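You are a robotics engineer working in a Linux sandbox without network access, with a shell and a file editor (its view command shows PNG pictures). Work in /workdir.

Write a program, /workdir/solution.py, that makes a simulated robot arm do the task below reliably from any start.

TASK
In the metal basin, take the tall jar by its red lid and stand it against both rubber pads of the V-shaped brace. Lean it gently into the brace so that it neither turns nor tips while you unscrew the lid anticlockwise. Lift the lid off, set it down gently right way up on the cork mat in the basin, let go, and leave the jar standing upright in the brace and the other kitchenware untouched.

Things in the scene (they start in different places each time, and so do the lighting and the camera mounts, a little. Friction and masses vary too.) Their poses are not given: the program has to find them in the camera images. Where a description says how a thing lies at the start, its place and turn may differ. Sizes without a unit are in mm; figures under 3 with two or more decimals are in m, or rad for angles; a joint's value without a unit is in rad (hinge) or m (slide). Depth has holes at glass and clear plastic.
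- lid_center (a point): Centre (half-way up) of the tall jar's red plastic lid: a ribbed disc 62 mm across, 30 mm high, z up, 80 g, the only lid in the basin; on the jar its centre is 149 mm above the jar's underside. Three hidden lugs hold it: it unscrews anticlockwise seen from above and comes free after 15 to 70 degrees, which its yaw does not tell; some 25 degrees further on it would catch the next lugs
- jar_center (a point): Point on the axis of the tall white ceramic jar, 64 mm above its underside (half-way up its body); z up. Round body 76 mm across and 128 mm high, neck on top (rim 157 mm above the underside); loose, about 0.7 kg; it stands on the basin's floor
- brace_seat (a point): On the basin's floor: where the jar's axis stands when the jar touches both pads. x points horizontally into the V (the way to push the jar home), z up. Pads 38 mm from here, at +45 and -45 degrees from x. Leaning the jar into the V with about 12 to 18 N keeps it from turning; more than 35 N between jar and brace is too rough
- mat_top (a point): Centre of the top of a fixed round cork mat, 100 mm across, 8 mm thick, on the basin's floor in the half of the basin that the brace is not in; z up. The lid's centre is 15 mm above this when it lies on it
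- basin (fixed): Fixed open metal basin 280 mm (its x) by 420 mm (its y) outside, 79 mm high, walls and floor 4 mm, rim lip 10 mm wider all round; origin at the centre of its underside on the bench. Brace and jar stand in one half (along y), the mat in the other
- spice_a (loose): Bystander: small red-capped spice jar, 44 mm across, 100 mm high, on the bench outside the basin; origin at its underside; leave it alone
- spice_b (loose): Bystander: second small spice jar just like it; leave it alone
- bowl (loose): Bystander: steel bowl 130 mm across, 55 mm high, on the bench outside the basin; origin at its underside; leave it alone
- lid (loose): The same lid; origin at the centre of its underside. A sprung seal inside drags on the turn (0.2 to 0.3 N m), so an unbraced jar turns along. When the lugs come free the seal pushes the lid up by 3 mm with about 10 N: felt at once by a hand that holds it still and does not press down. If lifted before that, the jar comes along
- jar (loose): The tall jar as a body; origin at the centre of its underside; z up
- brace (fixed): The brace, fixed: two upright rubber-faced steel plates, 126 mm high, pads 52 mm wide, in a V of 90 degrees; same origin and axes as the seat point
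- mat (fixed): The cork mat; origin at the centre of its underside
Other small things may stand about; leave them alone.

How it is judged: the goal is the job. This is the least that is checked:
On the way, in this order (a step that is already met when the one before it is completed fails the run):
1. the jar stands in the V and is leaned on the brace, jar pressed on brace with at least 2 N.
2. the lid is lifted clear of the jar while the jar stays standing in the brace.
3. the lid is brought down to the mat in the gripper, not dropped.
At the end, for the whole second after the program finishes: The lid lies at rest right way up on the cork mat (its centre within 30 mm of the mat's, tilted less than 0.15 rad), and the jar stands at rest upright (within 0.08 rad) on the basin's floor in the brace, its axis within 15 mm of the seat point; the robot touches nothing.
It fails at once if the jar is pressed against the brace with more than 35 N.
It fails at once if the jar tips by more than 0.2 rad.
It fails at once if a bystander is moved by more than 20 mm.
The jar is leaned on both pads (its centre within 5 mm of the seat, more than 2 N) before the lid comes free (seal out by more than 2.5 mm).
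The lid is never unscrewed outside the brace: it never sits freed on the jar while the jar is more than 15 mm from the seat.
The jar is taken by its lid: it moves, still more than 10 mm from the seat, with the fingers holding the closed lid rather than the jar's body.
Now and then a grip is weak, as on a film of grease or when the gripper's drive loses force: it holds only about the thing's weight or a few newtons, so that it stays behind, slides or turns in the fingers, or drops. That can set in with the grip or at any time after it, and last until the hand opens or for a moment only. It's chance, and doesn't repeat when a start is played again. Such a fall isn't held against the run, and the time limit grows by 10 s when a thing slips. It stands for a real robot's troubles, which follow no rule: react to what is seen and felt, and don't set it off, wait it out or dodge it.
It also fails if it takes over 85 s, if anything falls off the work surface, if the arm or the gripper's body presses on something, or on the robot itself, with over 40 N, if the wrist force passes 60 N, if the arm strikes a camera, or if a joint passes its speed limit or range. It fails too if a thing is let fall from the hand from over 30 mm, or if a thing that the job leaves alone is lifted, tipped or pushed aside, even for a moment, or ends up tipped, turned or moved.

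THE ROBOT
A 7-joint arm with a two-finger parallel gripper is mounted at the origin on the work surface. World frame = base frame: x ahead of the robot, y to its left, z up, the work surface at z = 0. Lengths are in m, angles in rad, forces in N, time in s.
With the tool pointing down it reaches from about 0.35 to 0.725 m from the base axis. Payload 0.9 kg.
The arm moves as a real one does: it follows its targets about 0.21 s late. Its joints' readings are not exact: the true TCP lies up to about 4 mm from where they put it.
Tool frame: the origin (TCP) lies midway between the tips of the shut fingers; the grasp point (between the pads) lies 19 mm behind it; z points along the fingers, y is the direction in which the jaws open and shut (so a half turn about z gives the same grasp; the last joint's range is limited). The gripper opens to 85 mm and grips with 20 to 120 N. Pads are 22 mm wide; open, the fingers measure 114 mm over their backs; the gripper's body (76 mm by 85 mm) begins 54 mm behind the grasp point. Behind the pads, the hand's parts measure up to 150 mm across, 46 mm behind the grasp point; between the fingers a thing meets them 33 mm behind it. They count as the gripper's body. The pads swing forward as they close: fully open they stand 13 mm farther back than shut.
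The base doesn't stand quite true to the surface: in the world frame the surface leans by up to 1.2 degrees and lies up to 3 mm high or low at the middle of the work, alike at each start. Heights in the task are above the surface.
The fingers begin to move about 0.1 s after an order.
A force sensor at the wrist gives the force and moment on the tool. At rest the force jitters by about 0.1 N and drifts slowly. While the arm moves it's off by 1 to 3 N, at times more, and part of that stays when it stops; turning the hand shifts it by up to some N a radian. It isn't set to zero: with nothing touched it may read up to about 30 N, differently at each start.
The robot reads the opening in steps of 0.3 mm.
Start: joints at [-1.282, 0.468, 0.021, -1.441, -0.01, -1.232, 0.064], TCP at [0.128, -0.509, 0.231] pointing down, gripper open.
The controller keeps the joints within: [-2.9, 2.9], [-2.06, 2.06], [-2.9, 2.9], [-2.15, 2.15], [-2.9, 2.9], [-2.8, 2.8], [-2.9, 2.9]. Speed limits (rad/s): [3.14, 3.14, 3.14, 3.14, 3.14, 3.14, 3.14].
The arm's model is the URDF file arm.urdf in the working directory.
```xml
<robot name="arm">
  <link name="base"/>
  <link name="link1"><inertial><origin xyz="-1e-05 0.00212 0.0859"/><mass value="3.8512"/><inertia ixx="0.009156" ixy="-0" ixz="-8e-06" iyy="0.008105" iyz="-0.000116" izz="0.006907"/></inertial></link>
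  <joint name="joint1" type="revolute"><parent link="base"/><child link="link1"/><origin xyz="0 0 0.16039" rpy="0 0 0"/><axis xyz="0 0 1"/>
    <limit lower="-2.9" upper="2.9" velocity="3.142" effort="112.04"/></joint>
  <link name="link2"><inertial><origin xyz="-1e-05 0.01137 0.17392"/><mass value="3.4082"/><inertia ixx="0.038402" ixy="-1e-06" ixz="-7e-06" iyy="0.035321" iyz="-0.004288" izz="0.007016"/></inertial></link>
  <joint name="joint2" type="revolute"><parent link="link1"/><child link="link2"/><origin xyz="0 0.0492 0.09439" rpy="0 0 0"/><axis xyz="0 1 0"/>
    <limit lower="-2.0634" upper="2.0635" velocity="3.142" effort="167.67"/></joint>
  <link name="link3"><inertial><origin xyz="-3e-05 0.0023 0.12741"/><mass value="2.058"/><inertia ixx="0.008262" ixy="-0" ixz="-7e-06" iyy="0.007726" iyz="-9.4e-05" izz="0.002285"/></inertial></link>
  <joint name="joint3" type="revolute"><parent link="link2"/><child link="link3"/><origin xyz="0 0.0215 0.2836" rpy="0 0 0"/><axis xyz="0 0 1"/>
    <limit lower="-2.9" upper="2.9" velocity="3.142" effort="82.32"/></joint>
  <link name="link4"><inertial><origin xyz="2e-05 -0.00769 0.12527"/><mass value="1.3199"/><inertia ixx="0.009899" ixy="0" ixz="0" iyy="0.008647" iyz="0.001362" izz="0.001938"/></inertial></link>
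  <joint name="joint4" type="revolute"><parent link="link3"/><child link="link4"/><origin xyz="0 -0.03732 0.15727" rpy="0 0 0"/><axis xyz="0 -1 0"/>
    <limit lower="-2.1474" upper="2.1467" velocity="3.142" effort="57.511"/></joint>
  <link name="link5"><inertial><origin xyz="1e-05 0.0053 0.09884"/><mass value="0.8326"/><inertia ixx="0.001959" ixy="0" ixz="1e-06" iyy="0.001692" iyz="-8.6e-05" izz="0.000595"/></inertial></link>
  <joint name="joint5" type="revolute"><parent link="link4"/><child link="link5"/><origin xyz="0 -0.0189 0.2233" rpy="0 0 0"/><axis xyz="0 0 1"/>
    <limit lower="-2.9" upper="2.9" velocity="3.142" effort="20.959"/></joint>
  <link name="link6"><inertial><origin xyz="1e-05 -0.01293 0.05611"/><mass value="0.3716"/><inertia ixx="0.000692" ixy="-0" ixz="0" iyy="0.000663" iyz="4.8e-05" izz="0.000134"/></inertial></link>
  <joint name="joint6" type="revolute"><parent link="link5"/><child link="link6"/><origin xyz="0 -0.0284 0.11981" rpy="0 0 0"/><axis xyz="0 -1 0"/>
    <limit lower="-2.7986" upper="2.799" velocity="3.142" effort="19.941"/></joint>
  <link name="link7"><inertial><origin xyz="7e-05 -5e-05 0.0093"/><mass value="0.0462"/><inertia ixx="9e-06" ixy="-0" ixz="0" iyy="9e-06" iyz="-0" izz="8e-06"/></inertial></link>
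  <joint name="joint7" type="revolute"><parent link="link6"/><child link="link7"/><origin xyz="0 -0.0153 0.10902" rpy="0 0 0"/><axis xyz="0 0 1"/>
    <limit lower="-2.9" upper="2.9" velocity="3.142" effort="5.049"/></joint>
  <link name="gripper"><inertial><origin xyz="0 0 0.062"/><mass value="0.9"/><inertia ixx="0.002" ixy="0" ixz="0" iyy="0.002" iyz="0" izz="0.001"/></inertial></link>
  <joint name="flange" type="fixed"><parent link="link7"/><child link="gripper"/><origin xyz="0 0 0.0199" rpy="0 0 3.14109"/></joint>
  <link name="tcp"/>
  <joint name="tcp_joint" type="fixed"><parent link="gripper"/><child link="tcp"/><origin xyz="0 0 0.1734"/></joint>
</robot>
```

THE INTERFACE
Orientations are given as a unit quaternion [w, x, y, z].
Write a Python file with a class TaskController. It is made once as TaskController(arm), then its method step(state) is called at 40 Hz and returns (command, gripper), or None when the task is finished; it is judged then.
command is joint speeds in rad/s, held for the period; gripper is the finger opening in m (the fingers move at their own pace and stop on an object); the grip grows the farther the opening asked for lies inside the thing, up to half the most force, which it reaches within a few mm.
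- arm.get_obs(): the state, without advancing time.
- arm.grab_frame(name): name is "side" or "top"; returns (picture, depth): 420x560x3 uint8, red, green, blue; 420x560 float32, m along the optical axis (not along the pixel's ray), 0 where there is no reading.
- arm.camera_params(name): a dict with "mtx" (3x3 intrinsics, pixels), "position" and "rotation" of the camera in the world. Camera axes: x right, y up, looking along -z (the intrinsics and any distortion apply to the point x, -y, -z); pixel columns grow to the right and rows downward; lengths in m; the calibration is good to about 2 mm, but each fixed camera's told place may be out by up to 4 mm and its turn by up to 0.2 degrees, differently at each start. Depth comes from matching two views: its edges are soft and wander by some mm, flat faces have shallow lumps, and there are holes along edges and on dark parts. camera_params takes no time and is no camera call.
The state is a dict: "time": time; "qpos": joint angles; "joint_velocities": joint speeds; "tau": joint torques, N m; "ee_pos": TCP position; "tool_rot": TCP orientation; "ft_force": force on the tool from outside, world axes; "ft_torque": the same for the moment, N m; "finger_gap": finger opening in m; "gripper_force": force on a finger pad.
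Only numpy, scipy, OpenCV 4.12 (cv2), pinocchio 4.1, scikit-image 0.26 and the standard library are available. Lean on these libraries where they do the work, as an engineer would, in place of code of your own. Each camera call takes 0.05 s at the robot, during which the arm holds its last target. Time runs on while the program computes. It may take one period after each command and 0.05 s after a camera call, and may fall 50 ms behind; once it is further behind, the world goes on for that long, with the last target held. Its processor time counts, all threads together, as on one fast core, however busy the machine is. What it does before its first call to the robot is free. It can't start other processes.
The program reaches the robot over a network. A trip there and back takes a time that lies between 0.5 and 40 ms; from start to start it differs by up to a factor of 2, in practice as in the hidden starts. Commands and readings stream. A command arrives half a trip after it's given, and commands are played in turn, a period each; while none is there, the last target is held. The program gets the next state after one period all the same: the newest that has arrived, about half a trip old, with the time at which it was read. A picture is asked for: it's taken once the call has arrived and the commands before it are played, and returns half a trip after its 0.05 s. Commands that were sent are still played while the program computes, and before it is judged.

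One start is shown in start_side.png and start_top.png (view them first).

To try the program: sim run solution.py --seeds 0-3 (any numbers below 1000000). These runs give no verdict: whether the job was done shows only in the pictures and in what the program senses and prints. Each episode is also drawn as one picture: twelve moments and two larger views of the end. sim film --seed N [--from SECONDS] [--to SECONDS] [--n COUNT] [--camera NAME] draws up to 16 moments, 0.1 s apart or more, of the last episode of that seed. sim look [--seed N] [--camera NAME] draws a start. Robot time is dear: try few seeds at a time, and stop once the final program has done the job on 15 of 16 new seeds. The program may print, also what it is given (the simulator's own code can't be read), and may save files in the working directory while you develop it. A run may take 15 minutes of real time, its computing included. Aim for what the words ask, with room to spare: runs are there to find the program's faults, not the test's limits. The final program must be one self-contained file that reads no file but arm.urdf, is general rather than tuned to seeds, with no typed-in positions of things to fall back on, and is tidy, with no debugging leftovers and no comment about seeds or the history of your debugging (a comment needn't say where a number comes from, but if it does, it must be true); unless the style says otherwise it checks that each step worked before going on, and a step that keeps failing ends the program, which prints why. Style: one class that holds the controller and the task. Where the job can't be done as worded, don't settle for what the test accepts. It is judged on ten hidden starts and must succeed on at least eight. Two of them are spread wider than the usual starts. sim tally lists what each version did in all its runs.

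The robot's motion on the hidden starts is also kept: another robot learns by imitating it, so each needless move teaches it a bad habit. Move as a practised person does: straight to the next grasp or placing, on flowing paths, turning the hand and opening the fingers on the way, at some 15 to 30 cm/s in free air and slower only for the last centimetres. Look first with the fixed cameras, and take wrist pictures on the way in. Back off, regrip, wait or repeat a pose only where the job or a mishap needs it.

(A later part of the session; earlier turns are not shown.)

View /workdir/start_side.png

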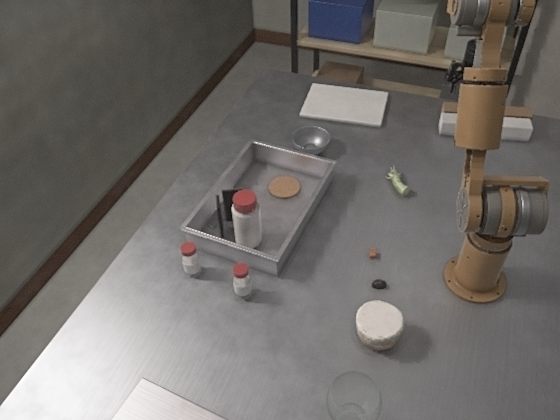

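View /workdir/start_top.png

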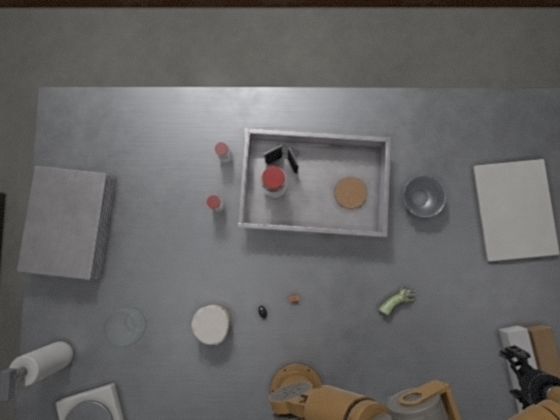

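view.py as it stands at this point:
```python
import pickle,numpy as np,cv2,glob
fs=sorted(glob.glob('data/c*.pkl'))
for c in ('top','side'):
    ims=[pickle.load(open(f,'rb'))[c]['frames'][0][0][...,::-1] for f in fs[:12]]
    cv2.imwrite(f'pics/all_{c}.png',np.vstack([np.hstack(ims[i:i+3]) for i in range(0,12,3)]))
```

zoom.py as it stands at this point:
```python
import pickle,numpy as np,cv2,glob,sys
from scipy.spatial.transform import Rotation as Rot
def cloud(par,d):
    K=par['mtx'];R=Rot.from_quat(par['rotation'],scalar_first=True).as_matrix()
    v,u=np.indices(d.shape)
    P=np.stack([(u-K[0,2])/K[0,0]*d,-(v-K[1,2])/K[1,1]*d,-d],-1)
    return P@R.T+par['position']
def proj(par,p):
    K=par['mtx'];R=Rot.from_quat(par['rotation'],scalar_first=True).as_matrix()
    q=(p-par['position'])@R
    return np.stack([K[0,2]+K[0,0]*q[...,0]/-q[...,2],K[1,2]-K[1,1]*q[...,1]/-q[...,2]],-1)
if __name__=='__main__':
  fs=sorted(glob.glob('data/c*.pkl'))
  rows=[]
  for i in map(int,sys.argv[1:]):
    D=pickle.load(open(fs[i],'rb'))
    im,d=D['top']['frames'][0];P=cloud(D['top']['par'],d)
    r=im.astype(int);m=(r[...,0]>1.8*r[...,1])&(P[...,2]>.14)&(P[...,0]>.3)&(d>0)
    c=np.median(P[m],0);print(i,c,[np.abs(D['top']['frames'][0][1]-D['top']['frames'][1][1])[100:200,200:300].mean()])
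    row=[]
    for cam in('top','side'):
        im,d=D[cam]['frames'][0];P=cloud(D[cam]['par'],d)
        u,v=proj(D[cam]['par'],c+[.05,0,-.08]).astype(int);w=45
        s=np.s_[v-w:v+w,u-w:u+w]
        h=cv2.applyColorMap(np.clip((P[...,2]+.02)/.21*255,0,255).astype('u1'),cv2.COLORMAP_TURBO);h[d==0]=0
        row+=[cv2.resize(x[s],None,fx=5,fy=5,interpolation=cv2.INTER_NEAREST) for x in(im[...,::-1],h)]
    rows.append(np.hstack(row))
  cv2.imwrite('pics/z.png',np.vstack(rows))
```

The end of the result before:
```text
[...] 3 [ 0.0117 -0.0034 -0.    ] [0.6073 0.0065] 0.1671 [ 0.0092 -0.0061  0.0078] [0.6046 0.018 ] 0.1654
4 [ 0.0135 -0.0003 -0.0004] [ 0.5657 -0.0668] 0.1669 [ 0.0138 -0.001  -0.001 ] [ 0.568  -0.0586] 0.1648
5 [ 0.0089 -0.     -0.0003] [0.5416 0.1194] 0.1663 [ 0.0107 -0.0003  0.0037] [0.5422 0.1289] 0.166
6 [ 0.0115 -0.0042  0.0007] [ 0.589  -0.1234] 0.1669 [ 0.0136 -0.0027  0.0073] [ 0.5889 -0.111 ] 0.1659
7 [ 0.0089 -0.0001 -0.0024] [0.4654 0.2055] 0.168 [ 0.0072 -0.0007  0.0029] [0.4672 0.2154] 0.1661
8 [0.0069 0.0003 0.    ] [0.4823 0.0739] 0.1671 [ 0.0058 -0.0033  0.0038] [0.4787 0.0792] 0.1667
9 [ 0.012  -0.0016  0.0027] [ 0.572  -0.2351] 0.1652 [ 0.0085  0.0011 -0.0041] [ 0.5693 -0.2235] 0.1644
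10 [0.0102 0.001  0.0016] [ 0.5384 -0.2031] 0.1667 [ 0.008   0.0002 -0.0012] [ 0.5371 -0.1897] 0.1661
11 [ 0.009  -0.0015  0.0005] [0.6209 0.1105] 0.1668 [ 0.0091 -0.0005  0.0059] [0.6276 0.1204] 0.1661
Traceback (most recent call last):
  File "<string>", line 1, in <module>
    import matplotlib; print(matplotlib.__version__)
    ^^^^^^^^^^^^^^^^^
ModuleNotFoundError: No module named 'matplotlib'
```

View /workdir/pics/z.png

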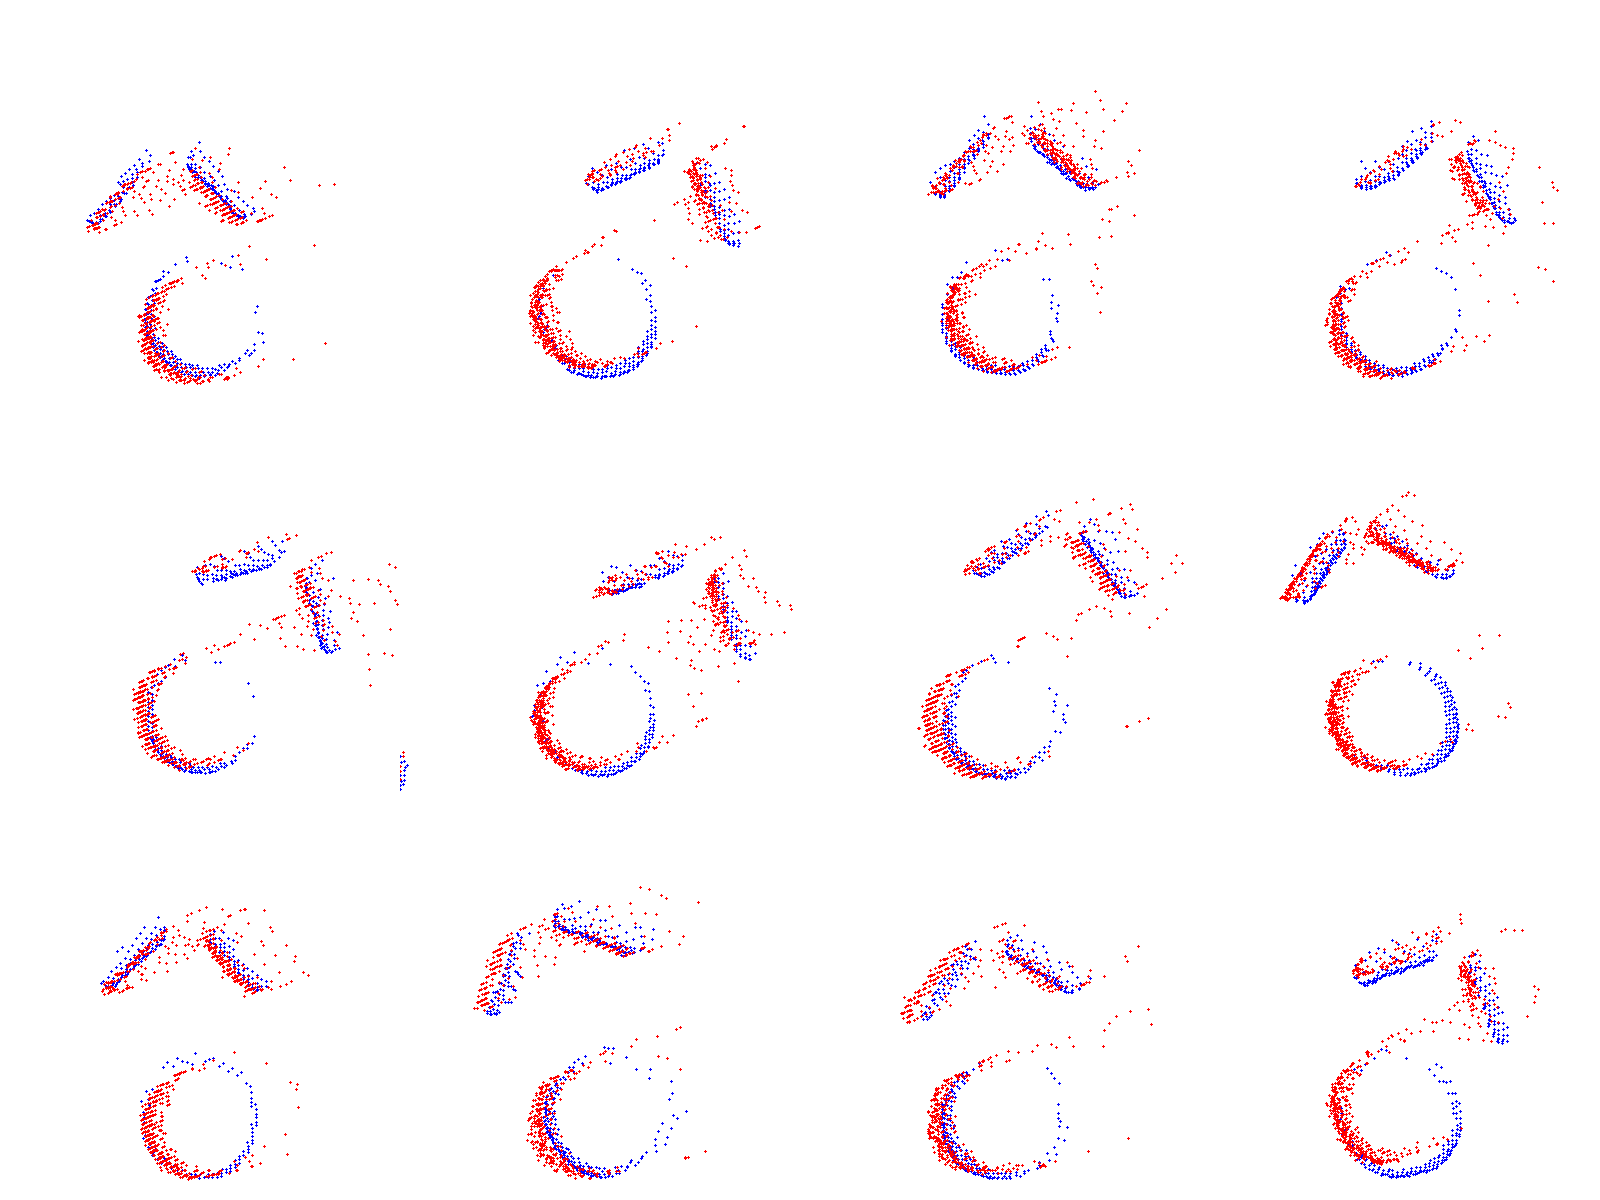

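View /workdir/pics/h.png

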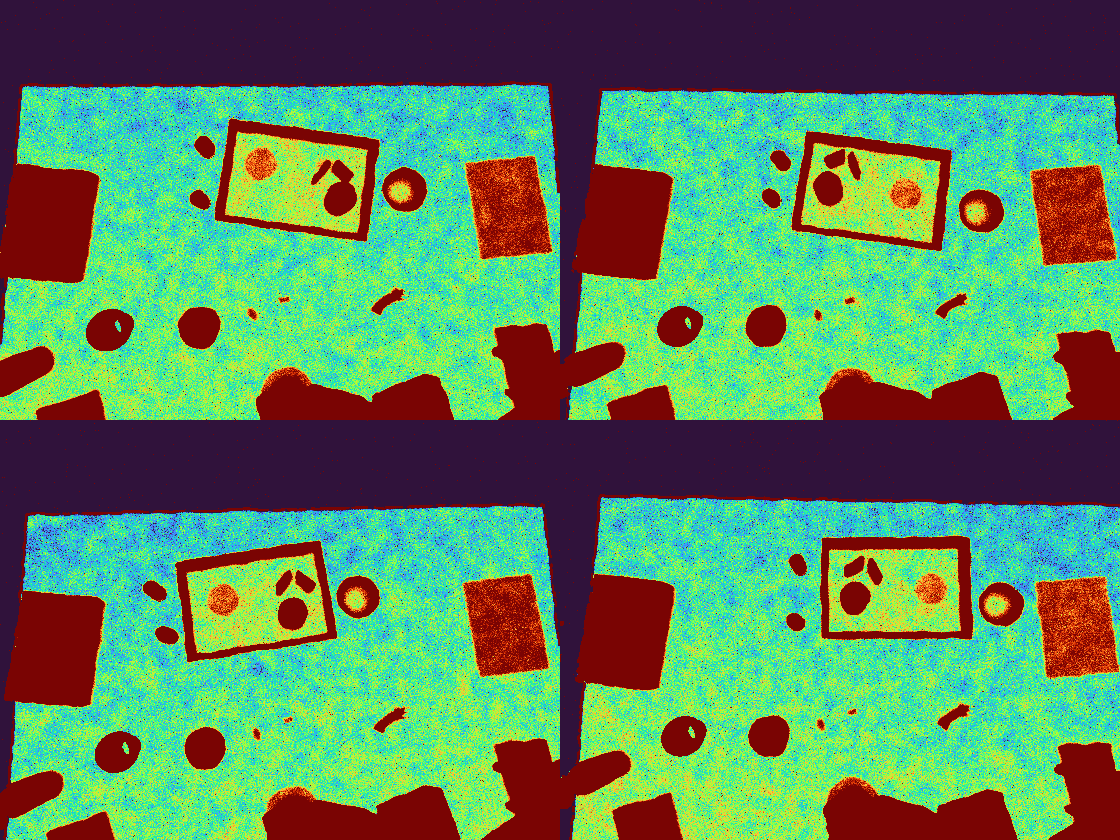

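```bash
cd /workdir; cat > percept.py <<'E'
    # ---------------------------------------------------------------- seeing

    def _look(self, name):
        """One picture, with every pixel's point in the world (NaN where depth has a hole)."""
        rgb, depth = self.arm.grab_frame(name)
        cam = self.arm.camera_params(name)
        k = np.asarray(cam["mtx"])
        turn = Rotation.from_quat(cam["rotation"], scalar_first=True).as_matrix()
        v, u = np.indices(depth.shape)
        rays = np.dstack([(u - k[0, 2]) / k[0, 0], (k[1, 2] - v) / k[1, 1], -np.ones(u.shape)]) @ turn.T
        eye = np.asarray(cam["position"])
        points = eye + rays * np.where(depth > 0, depth, np.nan)[..., None]
        return SimpleNamespace(rgb=rgb.astype(np.float32), eye=eye, rays=rays, points=points)

    @staticmethod
    def _fit_bench(view, basin=None):
        """Pose of the bench in one view: z is its normal, x lies nearly along the world's."""
        p = view.points[::3, ::3].reshape(-1, 3)
        p = p[(abs(p[:, 2]) < 0.03) & (p[:, 0] > 0.15) & (np.hypot(p[:, 0], p[:, 1]) < 0.9)]
        if basin is not None:
            p = p[TaskController._room(basin, p[:, :2]) < -0.03]
        rows = np.c_[p[:, :2], np.ones(len(p))]
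        keep = np.ones(len(p), bool)
        for band in (0.012, 0.006, 0.004, 0.004, 0.004):
            plane = np.linalg.lstsq(rows[keep], p[keep, 2], rcond=None)[0]
            keep = abs(rows @ plane - p[:, 2]) < band
        return pin.SE3(pin.exp3(np.array([plane[1], -plane[0], 0.0])), plane[2] * UP)

    @staticmethod
    def _on_bench(view, bench):
        """The same view in bench coordinates, where z is the height above the bench."""
        turn, shift = bench.rotation, bench.translation
        return SimpleNamespace(rgb=view.rgb, eye=(view.eye - shift) @ turn, rays=view.rays @ turn,
                               points=(view.points - shift) @ turn)

    @staticmethod
    def _room(basin, xy):
        """Distance of points from the nearest wall of the basin; negative outside it."""
        return (BASIN_INSIDE / 2 - abs((xy - basin.centre) @ basin.axes.T)).min(axis=-1)

    @staticmethod
    def _blobs(mask, least):
        count, labels, stats, _ = cv2.connectedComponentsWithStats(mask.astype(np.uint8))
        return [labels == i for i in range(1, count) if stats[i, cv2.CC_STAT_AREA] >= least]

    @staticmethod
    def _outline_at(view, blob, height):
        """Where the blob's pixels meet the level plane at the given height."""
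        rays = view.rays[blob]
        return view.eye[:2] + rays[:, :2] * ((height - view.eye[2]) / rays[:, 2:])

    def _find_basin(self, view):
        """The basin: the outline at rim height that has the rim's size."""
        height = view.points[..., 2]
        rim = abs(height - BASIN_HEIGHT) < 0.012
        joined = cv2.dilate(rim.astype(np.uint8), np.ones((3, 3), np.uint8))
        best, least = None, 0.06
        for blob in self._blobs(joined, 400):
            xy = view.points[blob & rim][:, :2].astype(np.float32)
            centre, size, angle = cv2.minAreaRect(xy * 1000)
            misfit = abs(np.sort(size) / 1000 - BASIN_RIM).max()
            if misfit < least:
                yaw = np.radians(angle + 90 * (size[0] > size[1]))
                axes = np.array([heading(yaw), heading(yaw + np.pi / 2)])[:, :2]
                best, least = SimpleNamespace(centre=np.array(centre) / 1000, axes=axes), misfit
        if best is None:
            raise Failure("the basin is not to be seen")
        return best

    def _find_lid(self, view):
        """The largest red blob in the basin, as pixels and the height of its top; None if there is none."""
        red, green, blue = view.rgb.transpose(2, 0, 1)
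        redness = (red - green - np.maximum(green - blue, 0)) / (red + 10)
        found = [b for b in self._blobs(redness > 0.24, 60) if np.isfinite(view.points[b][:, 2]).sum() > 30
                 and self._room(self.basin, np.nanmedian(view.points[b][:, :2], axis=0)) > 0]
        if not found:
            return None
        blob = max(found, key=np.sum)
        return SimpleNamespace(pixels=blob, top=np.nanpercentile(view.points[blob][:, 2], 75))

    def _find_mat(self, view):
        """Centre of the cork mat: the round, cork-coloured patch of its size on the basin's floor."""
        red, green, blue = cv2.blur(view.rgb, (3, 3)).transpose(2, 0, 1)
        cork = (red - blue > 0.22 * red + 2) & (green - blue > 0.07 * red) & ~(view.points[..., 2] > 0.04)
        best, least = None, 0.015
        for blob in self._blobs(cork, 200):
            centre, radius = cv2.minEnclosingCircle(self._outline_at(view, blob, MAT_TOP).astype(np.float32) * 1000)
            centre, misfit = np.array(centre) / 1000, abs(radius / 1000 - MAT_RADIUS)
            if misfit < least and self._room(self.basin, centre) > 0:
                best, least = centre, misfit
        if best is None:
            raise Failure("the cork mat is not to be seen")
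        return best

    def _find_brace(self, view, jar):
        """Seat point and heading of the V, fitted to the plates' parts that stand above the rim."""
        p = view.points.reshape(-1, 3)
        p = p[(p[:, 2] > BASIN_HEIGHT + 0.013) & (p[:, 2] < FLOOR + BRACE_HEIGHT + 0.01)][:, :2]
        p = p[(self._room(self.basin, p) > 0) & (np.linalg.norm(p - jar, axis=1) > JAR_RADIUS + 0.008)]
        if len(p) < 30:
            raise Failure("the brace is not to be seen")

        def off_plates(pose):
            left, right = (p - pose[:2]) @ heading(pose[2] + np.pi / 4)[:2], (p - pose[:2]) @ heading(pose[2] - np.pi / 4)[:2]
            return np.minimum(*(np.hypot(across - PLATE_MIDDLE, np.maximum(abs(along) - PAD_WIDTH / 2, 0))
                                for across, along in ((left, right), (right, left))))

        guesses = [np.r_[p.mean(axis=0) - PLATE_MIDDLE * np.sqrt(0.5) * heading(yaw)[:2], yaw]
                   for yaw in np.radians(np.arange(-180, 180, 10))]
        guesses.sort(key=lambda pose: np.minimum(off_plates(pose), 0.01).sum())
        fit = min((least_squares(off_plates, guess, loss="soft_l1", f_scale=0.003, x_scale=[1, 1, 25])
                   for guess in guesses[:3]), key=lambda f: f.cost)
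        if np.median(fit.fun) > 0.004:
            raise Failure("nothing in the basin has the brace's shape")
        return fit.x[:2], fit.x[2]

    def _survey(self):
        """Find the bench, the basin, the jar, the brace and the mat."""
        top, side = self._look("top"), self._look("side")
        self.basin = self._find_basin(self._on_bench(top, self._fit_bench(top)))
        self.benches = {"top": self._fit_bench(top, self.basin), "side": self._fit_bench(side, self.basin)}
        self.bench = self.benches["top"]
        top, side = self._on_bench(top, self.benches["top"]), self._on_bench(side, self.benches["side"])
        lid = self._find_lid(top)
        if lid is None or abs(lid.top - LID_ON_JAR - LID_HEIGHT / 2) > 0.015:
            raise Failure("no jar with a red lid stands in the basin")
        jar = self._outline_at(top, lid.pixels, LID_ON_JAR).mean(axis=0)
        self.seat, self.seat_yaw = self._find_brace(top, jar)
        self.mat = self._find_mat(top)

        # Each camera's told pose is a little out; a second opinion on the lid takes out part of that.
        self.top_shift = np.zeros(2)
        lid = self._find_lid(side)
        if lid is not None:
            apart = self._outline_at(side, lid.pixels, LID_ON_JAR).mean(axis=0) - jar
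            self.dbg = apart
            if np.linalg.norm(apart) < 0.015:
                self.top_shift = 0.4 * apart
        self.seat, self.mat = self.seat + self.top_shift, self.mat + self.top_shift
        return jar + self.top_shift
E
cat > head.py <<'E'
from types import SimpleNamespace

import cv2
import numpy as np
import pinocchio as pin
from scipy.interpolate import BSpline
from scipy.optimize import least_squares
from scipy.spatial.transform import Rotation

DT = 1 / 40
UP = np.array([0.0, 0.0, 1.0])
BASIN_INSIDE = np.array([0.272, 0.412])
BASIN_RIM = np.array([0.300, 0.440])
BASIN_HEIGHT = 0.079
FLOOR = 0.004
JAR_RADIUS = 0.038
LID_HEIGHT = 0.030
LID_WIDTH = 0.062
LID_ON_JAR = FLOOR + 0.149
BRACE_HEIGHT = 0.126
PAD_WIDTH = 0.052
PLATE_MIDDLE = JAR_RADIUS + 0.003
MAT_RADIUS = 0.050
MAT_TOP = FLOOR + 0.008

class Failure(Exception):
    pass

def heading(yaw):
    return np.array([np.cos(yaw), np.sin(yaw), 0.0])

class TaskController:
E
cat > ptest.py <<'E'
import pickle,glob,time,sys
src=open('solution.py').read() if len(sys.argv)>1 else open('head.py').read()+open('percept.py').read()
exec(src)
np.set_printoptions(precision=4,suppress=True,linewidth=200)
from zoom import proj
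class A:
    def __init__(s,D): s.D=D
    def grab_frame(s,n): return s.D[n]['frames'][s.k]
    def camera_params(s,n): return s.D[n]['par']
tiles=[]
for f in sorted(glob.glob('data/c*.pkl')):
  for k in (0,1):
    c=TaskController.__new__(TaskController);c.arm=A(pickle.load(open(f,'rb')));c.arm.k=k
    t=time.process_time();jar=c._survey();t=time.process_time()-t
    ax=np.array([heading(c.seat_yaw),heading(c.seat_yaw+np.pi/2)])[:,:2]
    print(f[-7:-4],'%.2fs'%t,'jar',jar,'seat',c.seat,'%.1f'%np.degrees(c.seat_yaw),'rel',ax@(jar-c.seat),'mat',c.mat,'room %.3f'%c._room(c.basin,c.mat),c.top_shift/.4,c.bench.rotation[:2,2],'%.4f'%c.bench.act(np.array([.55,0,0]))[2])
  im=cv2.resize(c.arm.D['top']['frames'][0][0][...,::-1],None,fx=3,fy=3,interpolation=cv2.INTER_CUBIC)
  def draw(P): cv2.polylines(im,[np.round(proj(c.arm.D['top']['par'],np.array([c.bench.act(p-np.r_[c.top_shift,0]) for p in P]))*3+1).astype(np.int32)],True,(0,255,0))
  circ=np.array([heading(a) for a in np.linspace(0,6.28,40)])
  draw(np.r_[jar,.168]+.031*circ);draw(np.r_[c.mat,.012]+.05*circ)
  for s in(1,-1):
    n=heading(c.seat_yaw+s*np.pi/4);t=heading(c.seat_yaw-s*np.pi/4)
    draw([np.r_[c.seat,z]+.038*n+w*t for z,w in((.13,.026),(.13,-.026),(.03,-.026),(.03,.026))])
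  draw([np.r_[c.basin.centre+(BASIN_INSIDE/2*s)@c.basin.axes+c.top_shift,.079] for s in([1,1],[1,-1],[-1,-1],[-1,1])])
  u,v=(proj(c.arm.D['top']['par'],np.r_[c.basin.centre,.05])*3).astype(int)
  tiles.append(im[v-200:v+200,u-280:u+280])
cv2.imwrite('pics/z.png',np.vstack([np.hstack(tiles[i:i+3]) for i in(0,3,6,9)]))
E
OMP_NUM_THREADS=1 python ptest.py
```

View /workdir/pics/z.png

```text
c00 0.09s jar [ 0.5663 -0.1533] seat [ 0.6155 -0.1305] 1.8 rel [-0.0499 -0.0212] mat [0.6875 0.0799] room 0.088 [-0.0051 -0.0022] [-0.0069 -0.0011] 0.0026
c00 0.06s jar [ 0.5664 -0.1535] seat [ 0.6144 -0.1309] 2.6 rel [-0.049  -0.0205] mat [0.6877 0.0795] room 0.088 [-0.005  -0.0028] [-0.0074 -0.0011] 0.0027
c01 0.06s jar [0.606  0.0742] seat [0.6565 0.0377] -20.7 rel [-0.0601  0.0163] mat [ 0.6055 -0.165 ] room 0.098 [ 0.0045 -0.002 ] [-0.006   0.0004] -0.0007
c01 0.06s jar [0.6061 0.0744] seat [0.6573 0.0379] -20.4 rel [-0.0607  0.0164] mat [ 0.6058 -0.1649] room 0.099 [ 0.0047 -0.0022] [-0.0061  0.0008] -0.0007
c02 0.06s jar [ 0.5836 -0.008 ] seat [ 0.6481 -0.0144] 3.6 rel [-0.064   0.0104] mat [0.6437 0.209 ] room 0.105 [-0.0008 -0.0068] [-0.0063 -0.0039] -0.0019
c02 0.06s jar [ 0.5836 -0.008 ] seat [ 0.6483 -0.0145] 4.8 rel [-0.0639  0.0119] mat [0.6437 0.209 ] room 0.106 [-0.0009 -0.0067] [-0.0061 -0.0037] -0.0019
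c03 0.07s jar [0.6117 0.0074] seat [ 0.6686 -0.0121] -13.1 rel [-0.0598  0.0061] mat [ 0.66   -0.2303] room 0.093 [-0.0023  0.0046] [-0.0077  0.0021] -0.0009
c03 0.06s jar [0.6118 0.0075] seat [ 0.6683 -0.0111] -13.8 rel [-0.0593  0.0046] mat [ 0.66   -0.2303] room 0.093 [-0.0024  0.0047] [-0.0074  0.0021] -0.0010
c04 0.06s jar [ 0.5728 -0.0685] seat [ 0.6237 -0.0999] -30.1 rel [-0.0597  0.0016] mat [0.6955 0.1106] room 0.093 [0.0059 0.0024] [-0.0102  0.0001] -0.0012
c04 0.06s jar [ 0.5727 -0.0686] seat [ 0.6243 -0.0994] -27.9 rel [-0.0601  0.0031] mat [0.6957 0.1105] room 0.093 [0.0057 0.0025] [-0.0098  0.0002] -0.0013
c05 0.06s jar [0.5472 0.1212] seat [0.5927 0.0767] -24.9 rel [-0.06    0.0212] mat [ 0.5401 -0.1199] room 0.108 [0.001  0.0004] [-0.0074 -0.0003] -0.0010
c05 0.06s jar [0.5472 0.1211] seat [0.593  0.0764] -23.1 rel [-0.0596  0.0232] mat [ 0.5402 -0.1199] room 0.108 [0.001  0.0003] [-0.0071 -0.0006] -0.0010
c06 0.06s jar [ 0.5935 -0.1229] seat [ 0.663  -0.1537] -9.3 rel [-0.0736  0.0192] mat [0.7124 0.0713] room 0.089 [0.0003 0.0046] [-0.0075  0.0035] -0.0002
c06 0.06s jar [ 0.5934 -0.1229] seat [ 0.6631 -0.1537] -9.9 rel [-0.0739  0.0184] mat [0.7121 0.0713] room 0.090 [0.0002 0.0045] [-0.0075  0.0035] -0.0003
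c07 0.06s jar [0.4699 0.2094] seat [0.5372 0.2201] 10.9 rel [-0.0681  0.0023] mat [ 0.5003 -0.0032] room 0.095 [0.0039 0.0006] [-0.009   0.0011] -0.0029
c07 0.06s jar [0.47   0.2094] seat [0.5366 0.2205] 11.6 rel [-0.0676  0.0026] mat [ 0.5002 -0.0032] room 0.095 [0.0037 0.0008] [-0.0089  0.0009] -0.0028
c08 0.06s jar [0.4831 0.0727] seat [0.5535 0.0816] -1.4 rel [-0.0701 -0.0107] mat [ 0.5081 -0.1337] room 0.095 [-0.0044 -0.0051] [-0.0064 -0.0003] -0.0007
c08 0.06s jar [0.483  0.0727] seat [0.552  0.0808] -1.3 rel [-0.0688 -0.0097] mat [ 0.5083 -0.1335] room 0.096 [-0.0045 -0.0055] [-0.0065 -0.0004] -0.0006
c09 0.06s jar [ 0.5753 -0.2365] seat [ 0.6482 -0.2129] 23.9 rel [-0.0762  0.008 ] mat [0.6881 0.0176] room 0.084 [-0.0024  0.0077] [-0.0079  0.0005] 0.0018
c09 0.06s jar [ 0.5754 -0.2365] seat [ 0.6473 -0.2137] 22.2 rel [-0.0751  0.0061] mat [0.6881 0.0175] room 0.084 [-0.0024  0.0074] [-0.0082  0.0003] 0.0019
c10 0.06s jar [ 0.5402 -0.2035] seat [ 0.5991 -0.2011] 10.2 rel [-0.0584  0.0081] mat [ 0.6563 -0.0136] room 0.104 [-0.0023  0.0047] [-0.0074 -0.0024] 0.0008
c10 0.06s jar [ 0.5402 -0.2037] seat [ 0.5984 -0.2001] 5.7 rel [-0.0583  0.0023] mat [ 0.6563 -0.0136] room 0.103 [-0.0021  0.0046] [-0.0071 -0.0021] 0.0007
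c11 0.06s jar [0.6293 0.1118] seat [0.6816 0.094 ] -23.3 rel [-0.0551 -0.0043] mat [ 0.6418 -0.126 ] room 0.101 [0.0063 0.0002] [-0.0053  0.0011] -0.0004
c11 0.06s jar [0.6293 0.1118] seat [0.683  0.0947] -22.8 rel [-0.0562 -0.005 ] mat [ 0.6418 -0.1259] room 0.100 [0.0064 0.0005] [-0.005   0.0011] -0.0004
```

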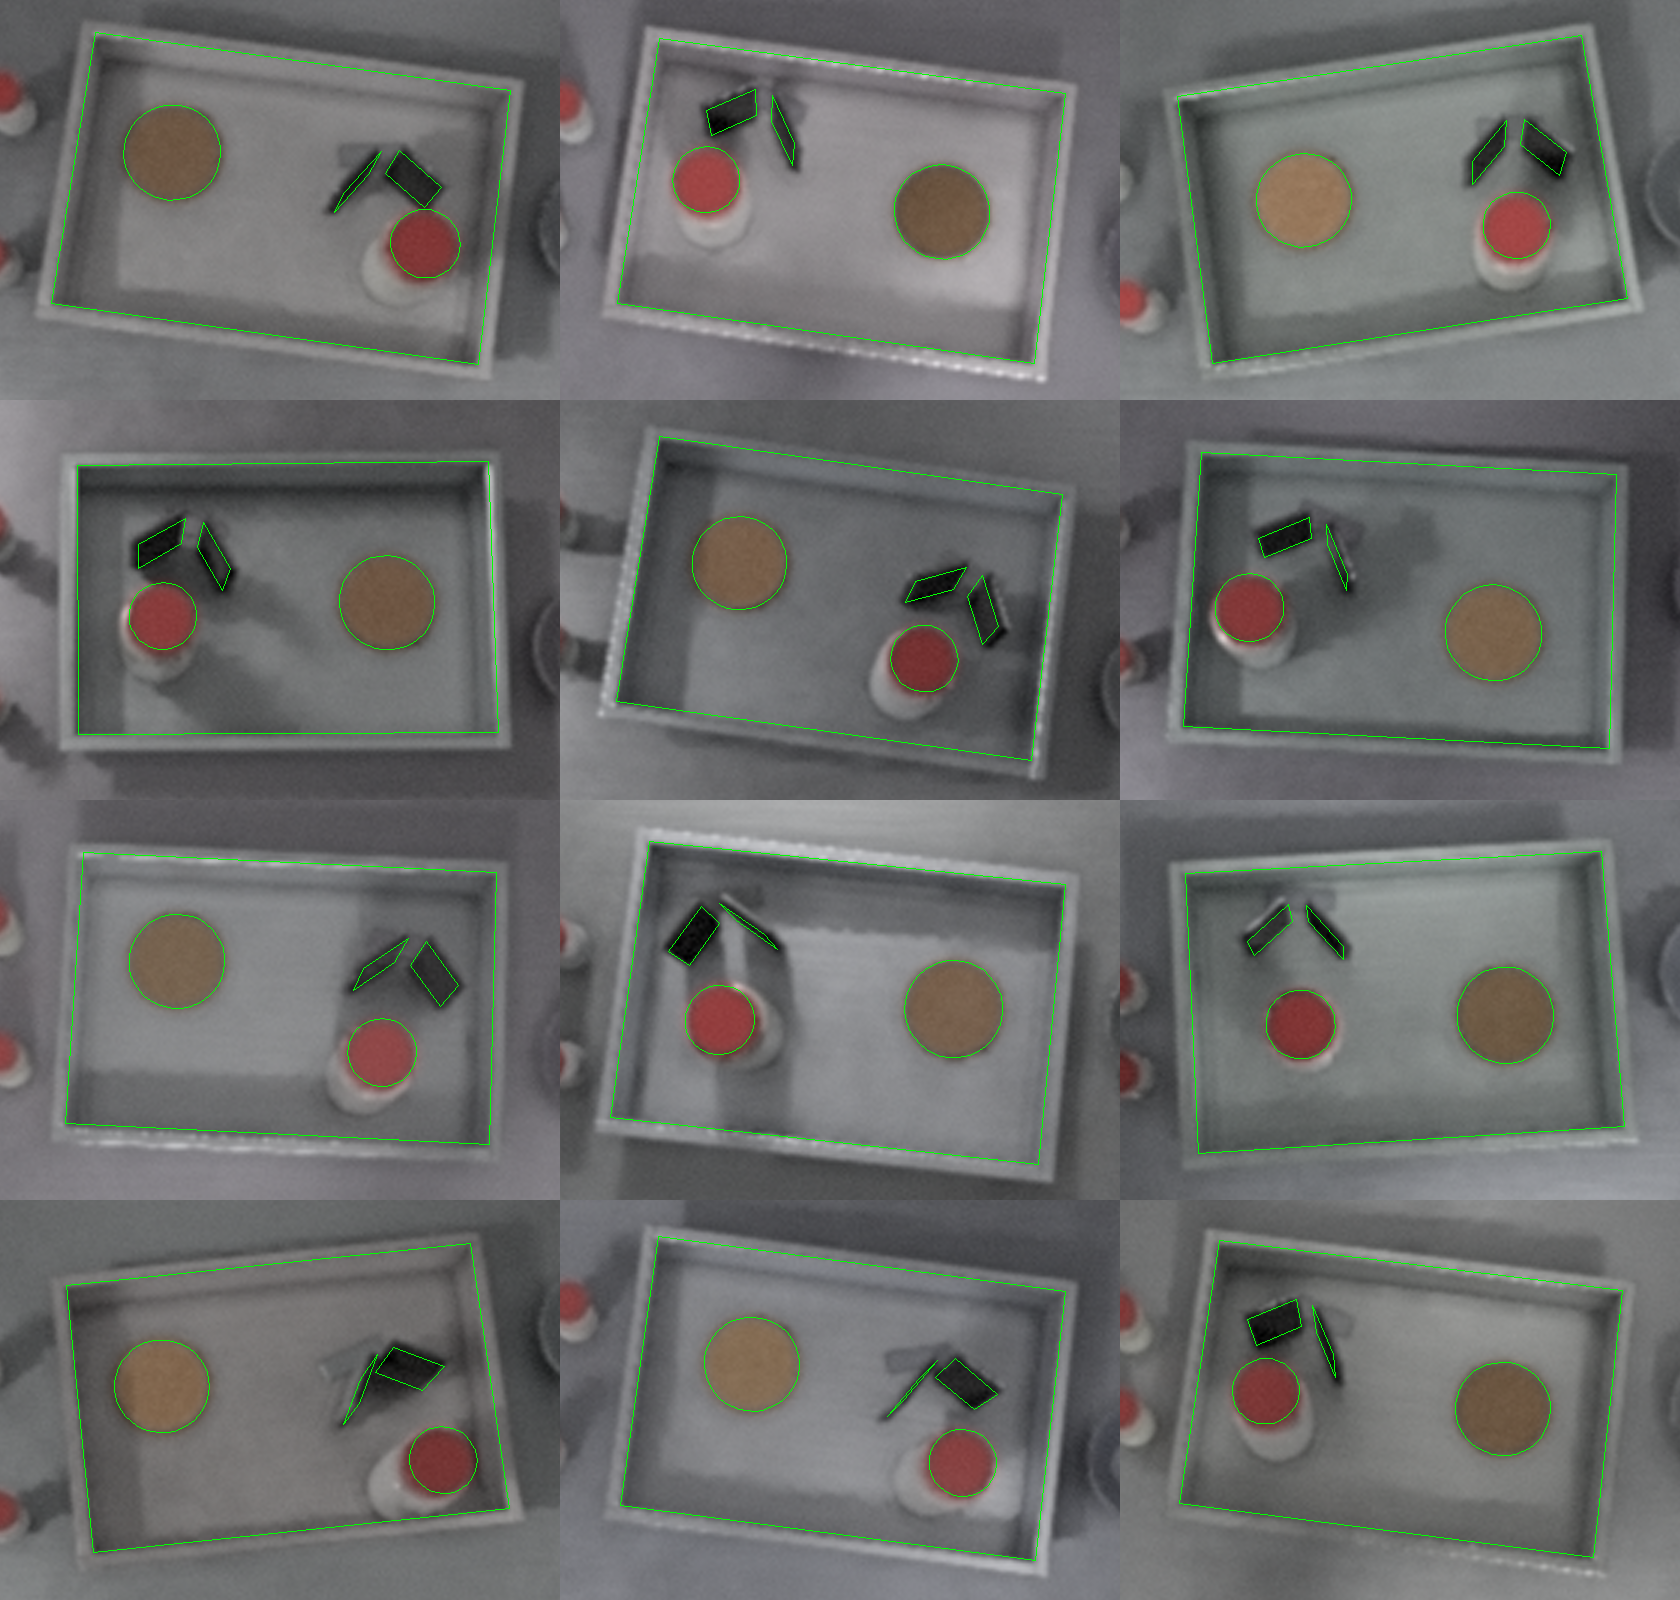

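```bash
cd /workdir; mkdir -p logs; cat > exp_body.py <<'E'
    def __init__(self, arm):
        self.arm = arm
        self.model = pin.buildModelFromUrdf("arm.urdf")
        self.data = self.model.createData()
        self.tcp = self.model.getFrameId("tcp")
        self.opening = 0.085
        self.zero = np.zeros(3); self.tzero=np.zeros(3)
        self.job = self._job()
        self.log=[]; self.phase='start'
    def step(self, state):
        self.state = state
        try:
            next(self.job)
        except (StopIteration,Failure) as e:
            print('end',e)
            import pickle,os
            pickle.dump(self.log,open('/workdir/logs/l%03d.pkl'%len(os.listdir('/workdir/logs')),'wb'))
            return None
        q = self._solve(self.q, self.pos, self.yaw)
        speed = (q - self.q) / DT
        speed /= max(1.0, abs(speed).max() / 2.0)
        self.q = self.q + speed * DT
        self.log.append(dict(state,phase=self.phase,pos=self.pos.copy(),yaw=self.yaw,q=self.q.copy(),here=self.here,F=self.force,T=state['ft_torque']-self.tzero,seat=self.seat,seat_yaw=self.seat_yaw,opening=self.opening))
        return speed, self.opening
    @property
    def here(self): return self.bench.actInv(np.asarray(self.state["ee_pos"]))
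    @property
    def force(self): return self.state["ft_force"]-self.zero
    def _solve(self, q, pos, yaw, rounds=3):
        jaw = heading(yaw)
        goal = self.bench * pin.SE3(np.column_stack([np.cross(jaw, -UP), jaw, -UP]), pos)
        for _ in range(rounds):
            jac = pin.computeFrameJacobian(self.model, self.data, q, self.tcp, pin.LOCAL)
            jac[:, 2] = 0
            pin.framesForwardKinematics(self.model, self.data, q)
            error = pin.log6(self.data.oMf[self.tcp].actInv(goal)).vector
            q = q + jac.T @ np.linalg.solve(jac @ jac.T + 1e-4 * np.eye(6), error)
        return q
    def _move(self, via, yaw=None, speed=0.27):
        pts=np.array([self.pos,*via]);k=min(3,len(pts)-1)
        knots=np.r_[np.zeros(k),np.linspace(0,1,len(pts)-k+1),np.ones(k)]
        path=BSpline(knots,pts,k)(np.linspace(0,1,200))
        s=np.r_[0,np.cumsum(np.linalg.norm(np.diff(path,axis=0),axis=1))]
        T=max(1.5*s[-1]/speed,.5);n=int(T/DT);y0=self.yaw;yaw=y0 if yaw is None else yaw
        for i in range(1,n+1):
            u=i/n;u=u*u*(3-2*u)
            self.pos=np.array([np.interp(u*s[-1],s,c) for c in path.T]);self.yaw=y0+(yaw-y0)*u
            yield
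    def wait(self,t):
        for _ in range(int(t/DT)): yield
    def creep(self,d,v,stop,lim):
        for _ in range(int(lim/v/DT)):
            if stop(): return
            self.pos=self.pos+d*v*DT
            yield
        print('no stop',self.phase)
    def _job(self):
        jar=self._survey()
        self.q=np.array(self.state['qpos']);self.pos=self.here
        R=Rotation.from_quat(self.state['tool_rot'],scalar_first=True).as_matrix();self.yaw=np.arctan2(R[1,1],R[0,1])
        yaw=self.seat_yaw-.5-np.pi
        g=np.r_[jar,FLOOR+.134]
        self.phase='approach'
        yield from self._move([np.r_[jar+(self.pos[:2]-jar)*.15,.25],g+.09*UP,g],yaw)
        self.phase='settle';yield from self.wait(.6)
        self.zero=self.state['ft_force'].copy();self.tzero=self.state['ft_torque'].copy()
        self.phase='close';self.opening=.05;yield from self.wait(1.2)
        self.phase='lift';yield from self._move([g+.007*UP]);yield from self.wait(.6)
        nL,nR=heading(self.seat_yaw+np.pi/4),heading(self.seat_yaw-np.pi/4)
        self.phase='carry';yield from self._move([np.r_[self.seat,self.pos[2]]-.012*nL-.008*nR],speed=.1);yield from self.wait(.6)
        f0=self.force.copy()
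        self.phase='padR';yield from self.creep(nR,.006,lambda:-(self.force-f0)@nR>3,.02);yield from self.wait(.6)
        self.phase='padL';yield from self.creep(nL,.006,lambda:-(self.force-f0)@nL>6,.025);yield from self.wait(.6)
        self.phase='down';yield from self.creep(-UP,.006,lambda:self.pos[2]<g[2] or self.force[2]>3,.02);yield from self.wait(.6)
        def servo():
            want=-11.5*nL-9.5*nR
            self.pos=self.pos+np.clip((self.force-want)*.0003,-.004,.004)*DT*np.array([1,1,self.gz])
        self.phase='lean';self.gz=1
        for _ in range(100): servo();yield
        self.phase='turn';self.gz=0;fz=self.force[2]
        for _ in range(140):
            servo();self.yaw+=.4*DT;yield
            if self.force[2]-fz>5: break
        self.phase='free';yield from self.wait(.6)
        self.phase='relax'
        for _ in range(80):
            self.pos=self.pos+np.clip(self.force*.0004,-.004,.004)*DT*np.array([1,1,0]);yield
        self.phase='off';yield from self._move([self.pos+.04*UP],speed=.05);yield from self.wait(.4)
        m=np.r_[self.mat,g[2]-.126]
        self.phase='tomat';yield from self._move([np.r_[self.mat,self.pos[2]],m+.015*UP]);yield from self.wait(.5)
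        fz=self.force[2]
        self.phase='touch';yield from self.creep(-UP,.01,lambda:self.force[2]-fz>2,.03);yield from self.wait(.6)
        self.phase='open';self.opening=.078;yield from self.wait(.7)
        self.phase='up';yield from self._move([self.pos+.1*UP]);yield from self.wait(.4)
E
cat head.py exp_body.py percept.py > exp.py; sim run exp.py --seeds 1-1
cat > show.py <<'E'
import pickle,sys,glob,numpy as np
from scipy.spatial.transform import Rotation as Rot
f=sorted(glob.glob('logs/l*.pkl'))[int(sys.argv[1])];L=pickle.load(open(f,'rb'));st=int(sys.argv[2]);ph=sys.argv[3:]
print(f,'t phase | cmd(L,R,z) | meas | F(L,R,z) | T(L,R,z) | yaw cmd,meas gap gripF')
for i,r in enumerate(L):
    if (i%st and r['phase']==L[i-1]['phase']) or (ph and r['phase'] not in ph): continue
    a=r['seat_yaw'];B=np.array([[np.cos(a+np.pi/4),np.sin(a+np.pi/4),0],[np.cos(a-np.pi/4),np.sin(a-np.pi/4),0],[0,0,1]]);s=np.r_[r['seat'],0]
    R=Rot.from_quat(r['tool_rot'],scalar_first=True).as_matrix();y=np.arctan2(R[1,1],R[0,1])
    w=lambda y:(np.degrees(y-a)+90)%180-90
    p=lambda v,fm:' '.join(fm%x for x in v)
    print('%5.2f %-7s|%s|%s|%s|%s|%5.1f %5.1f %4.1f %2.0f'%(r['time'],r['phase'][:7],p(B@(r['pos']-s)*1e3,'%5.1f'),p(B@(r['here']-s)*1e3,'%5.1f'),p(B@r['F'],'%5.1f'),p(B@r['T'],'%5.2f'),w(r['yaw']),w(y),r['finger_gap']*1e3,r['gripper_force']))
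E
python show.py -1 4
```

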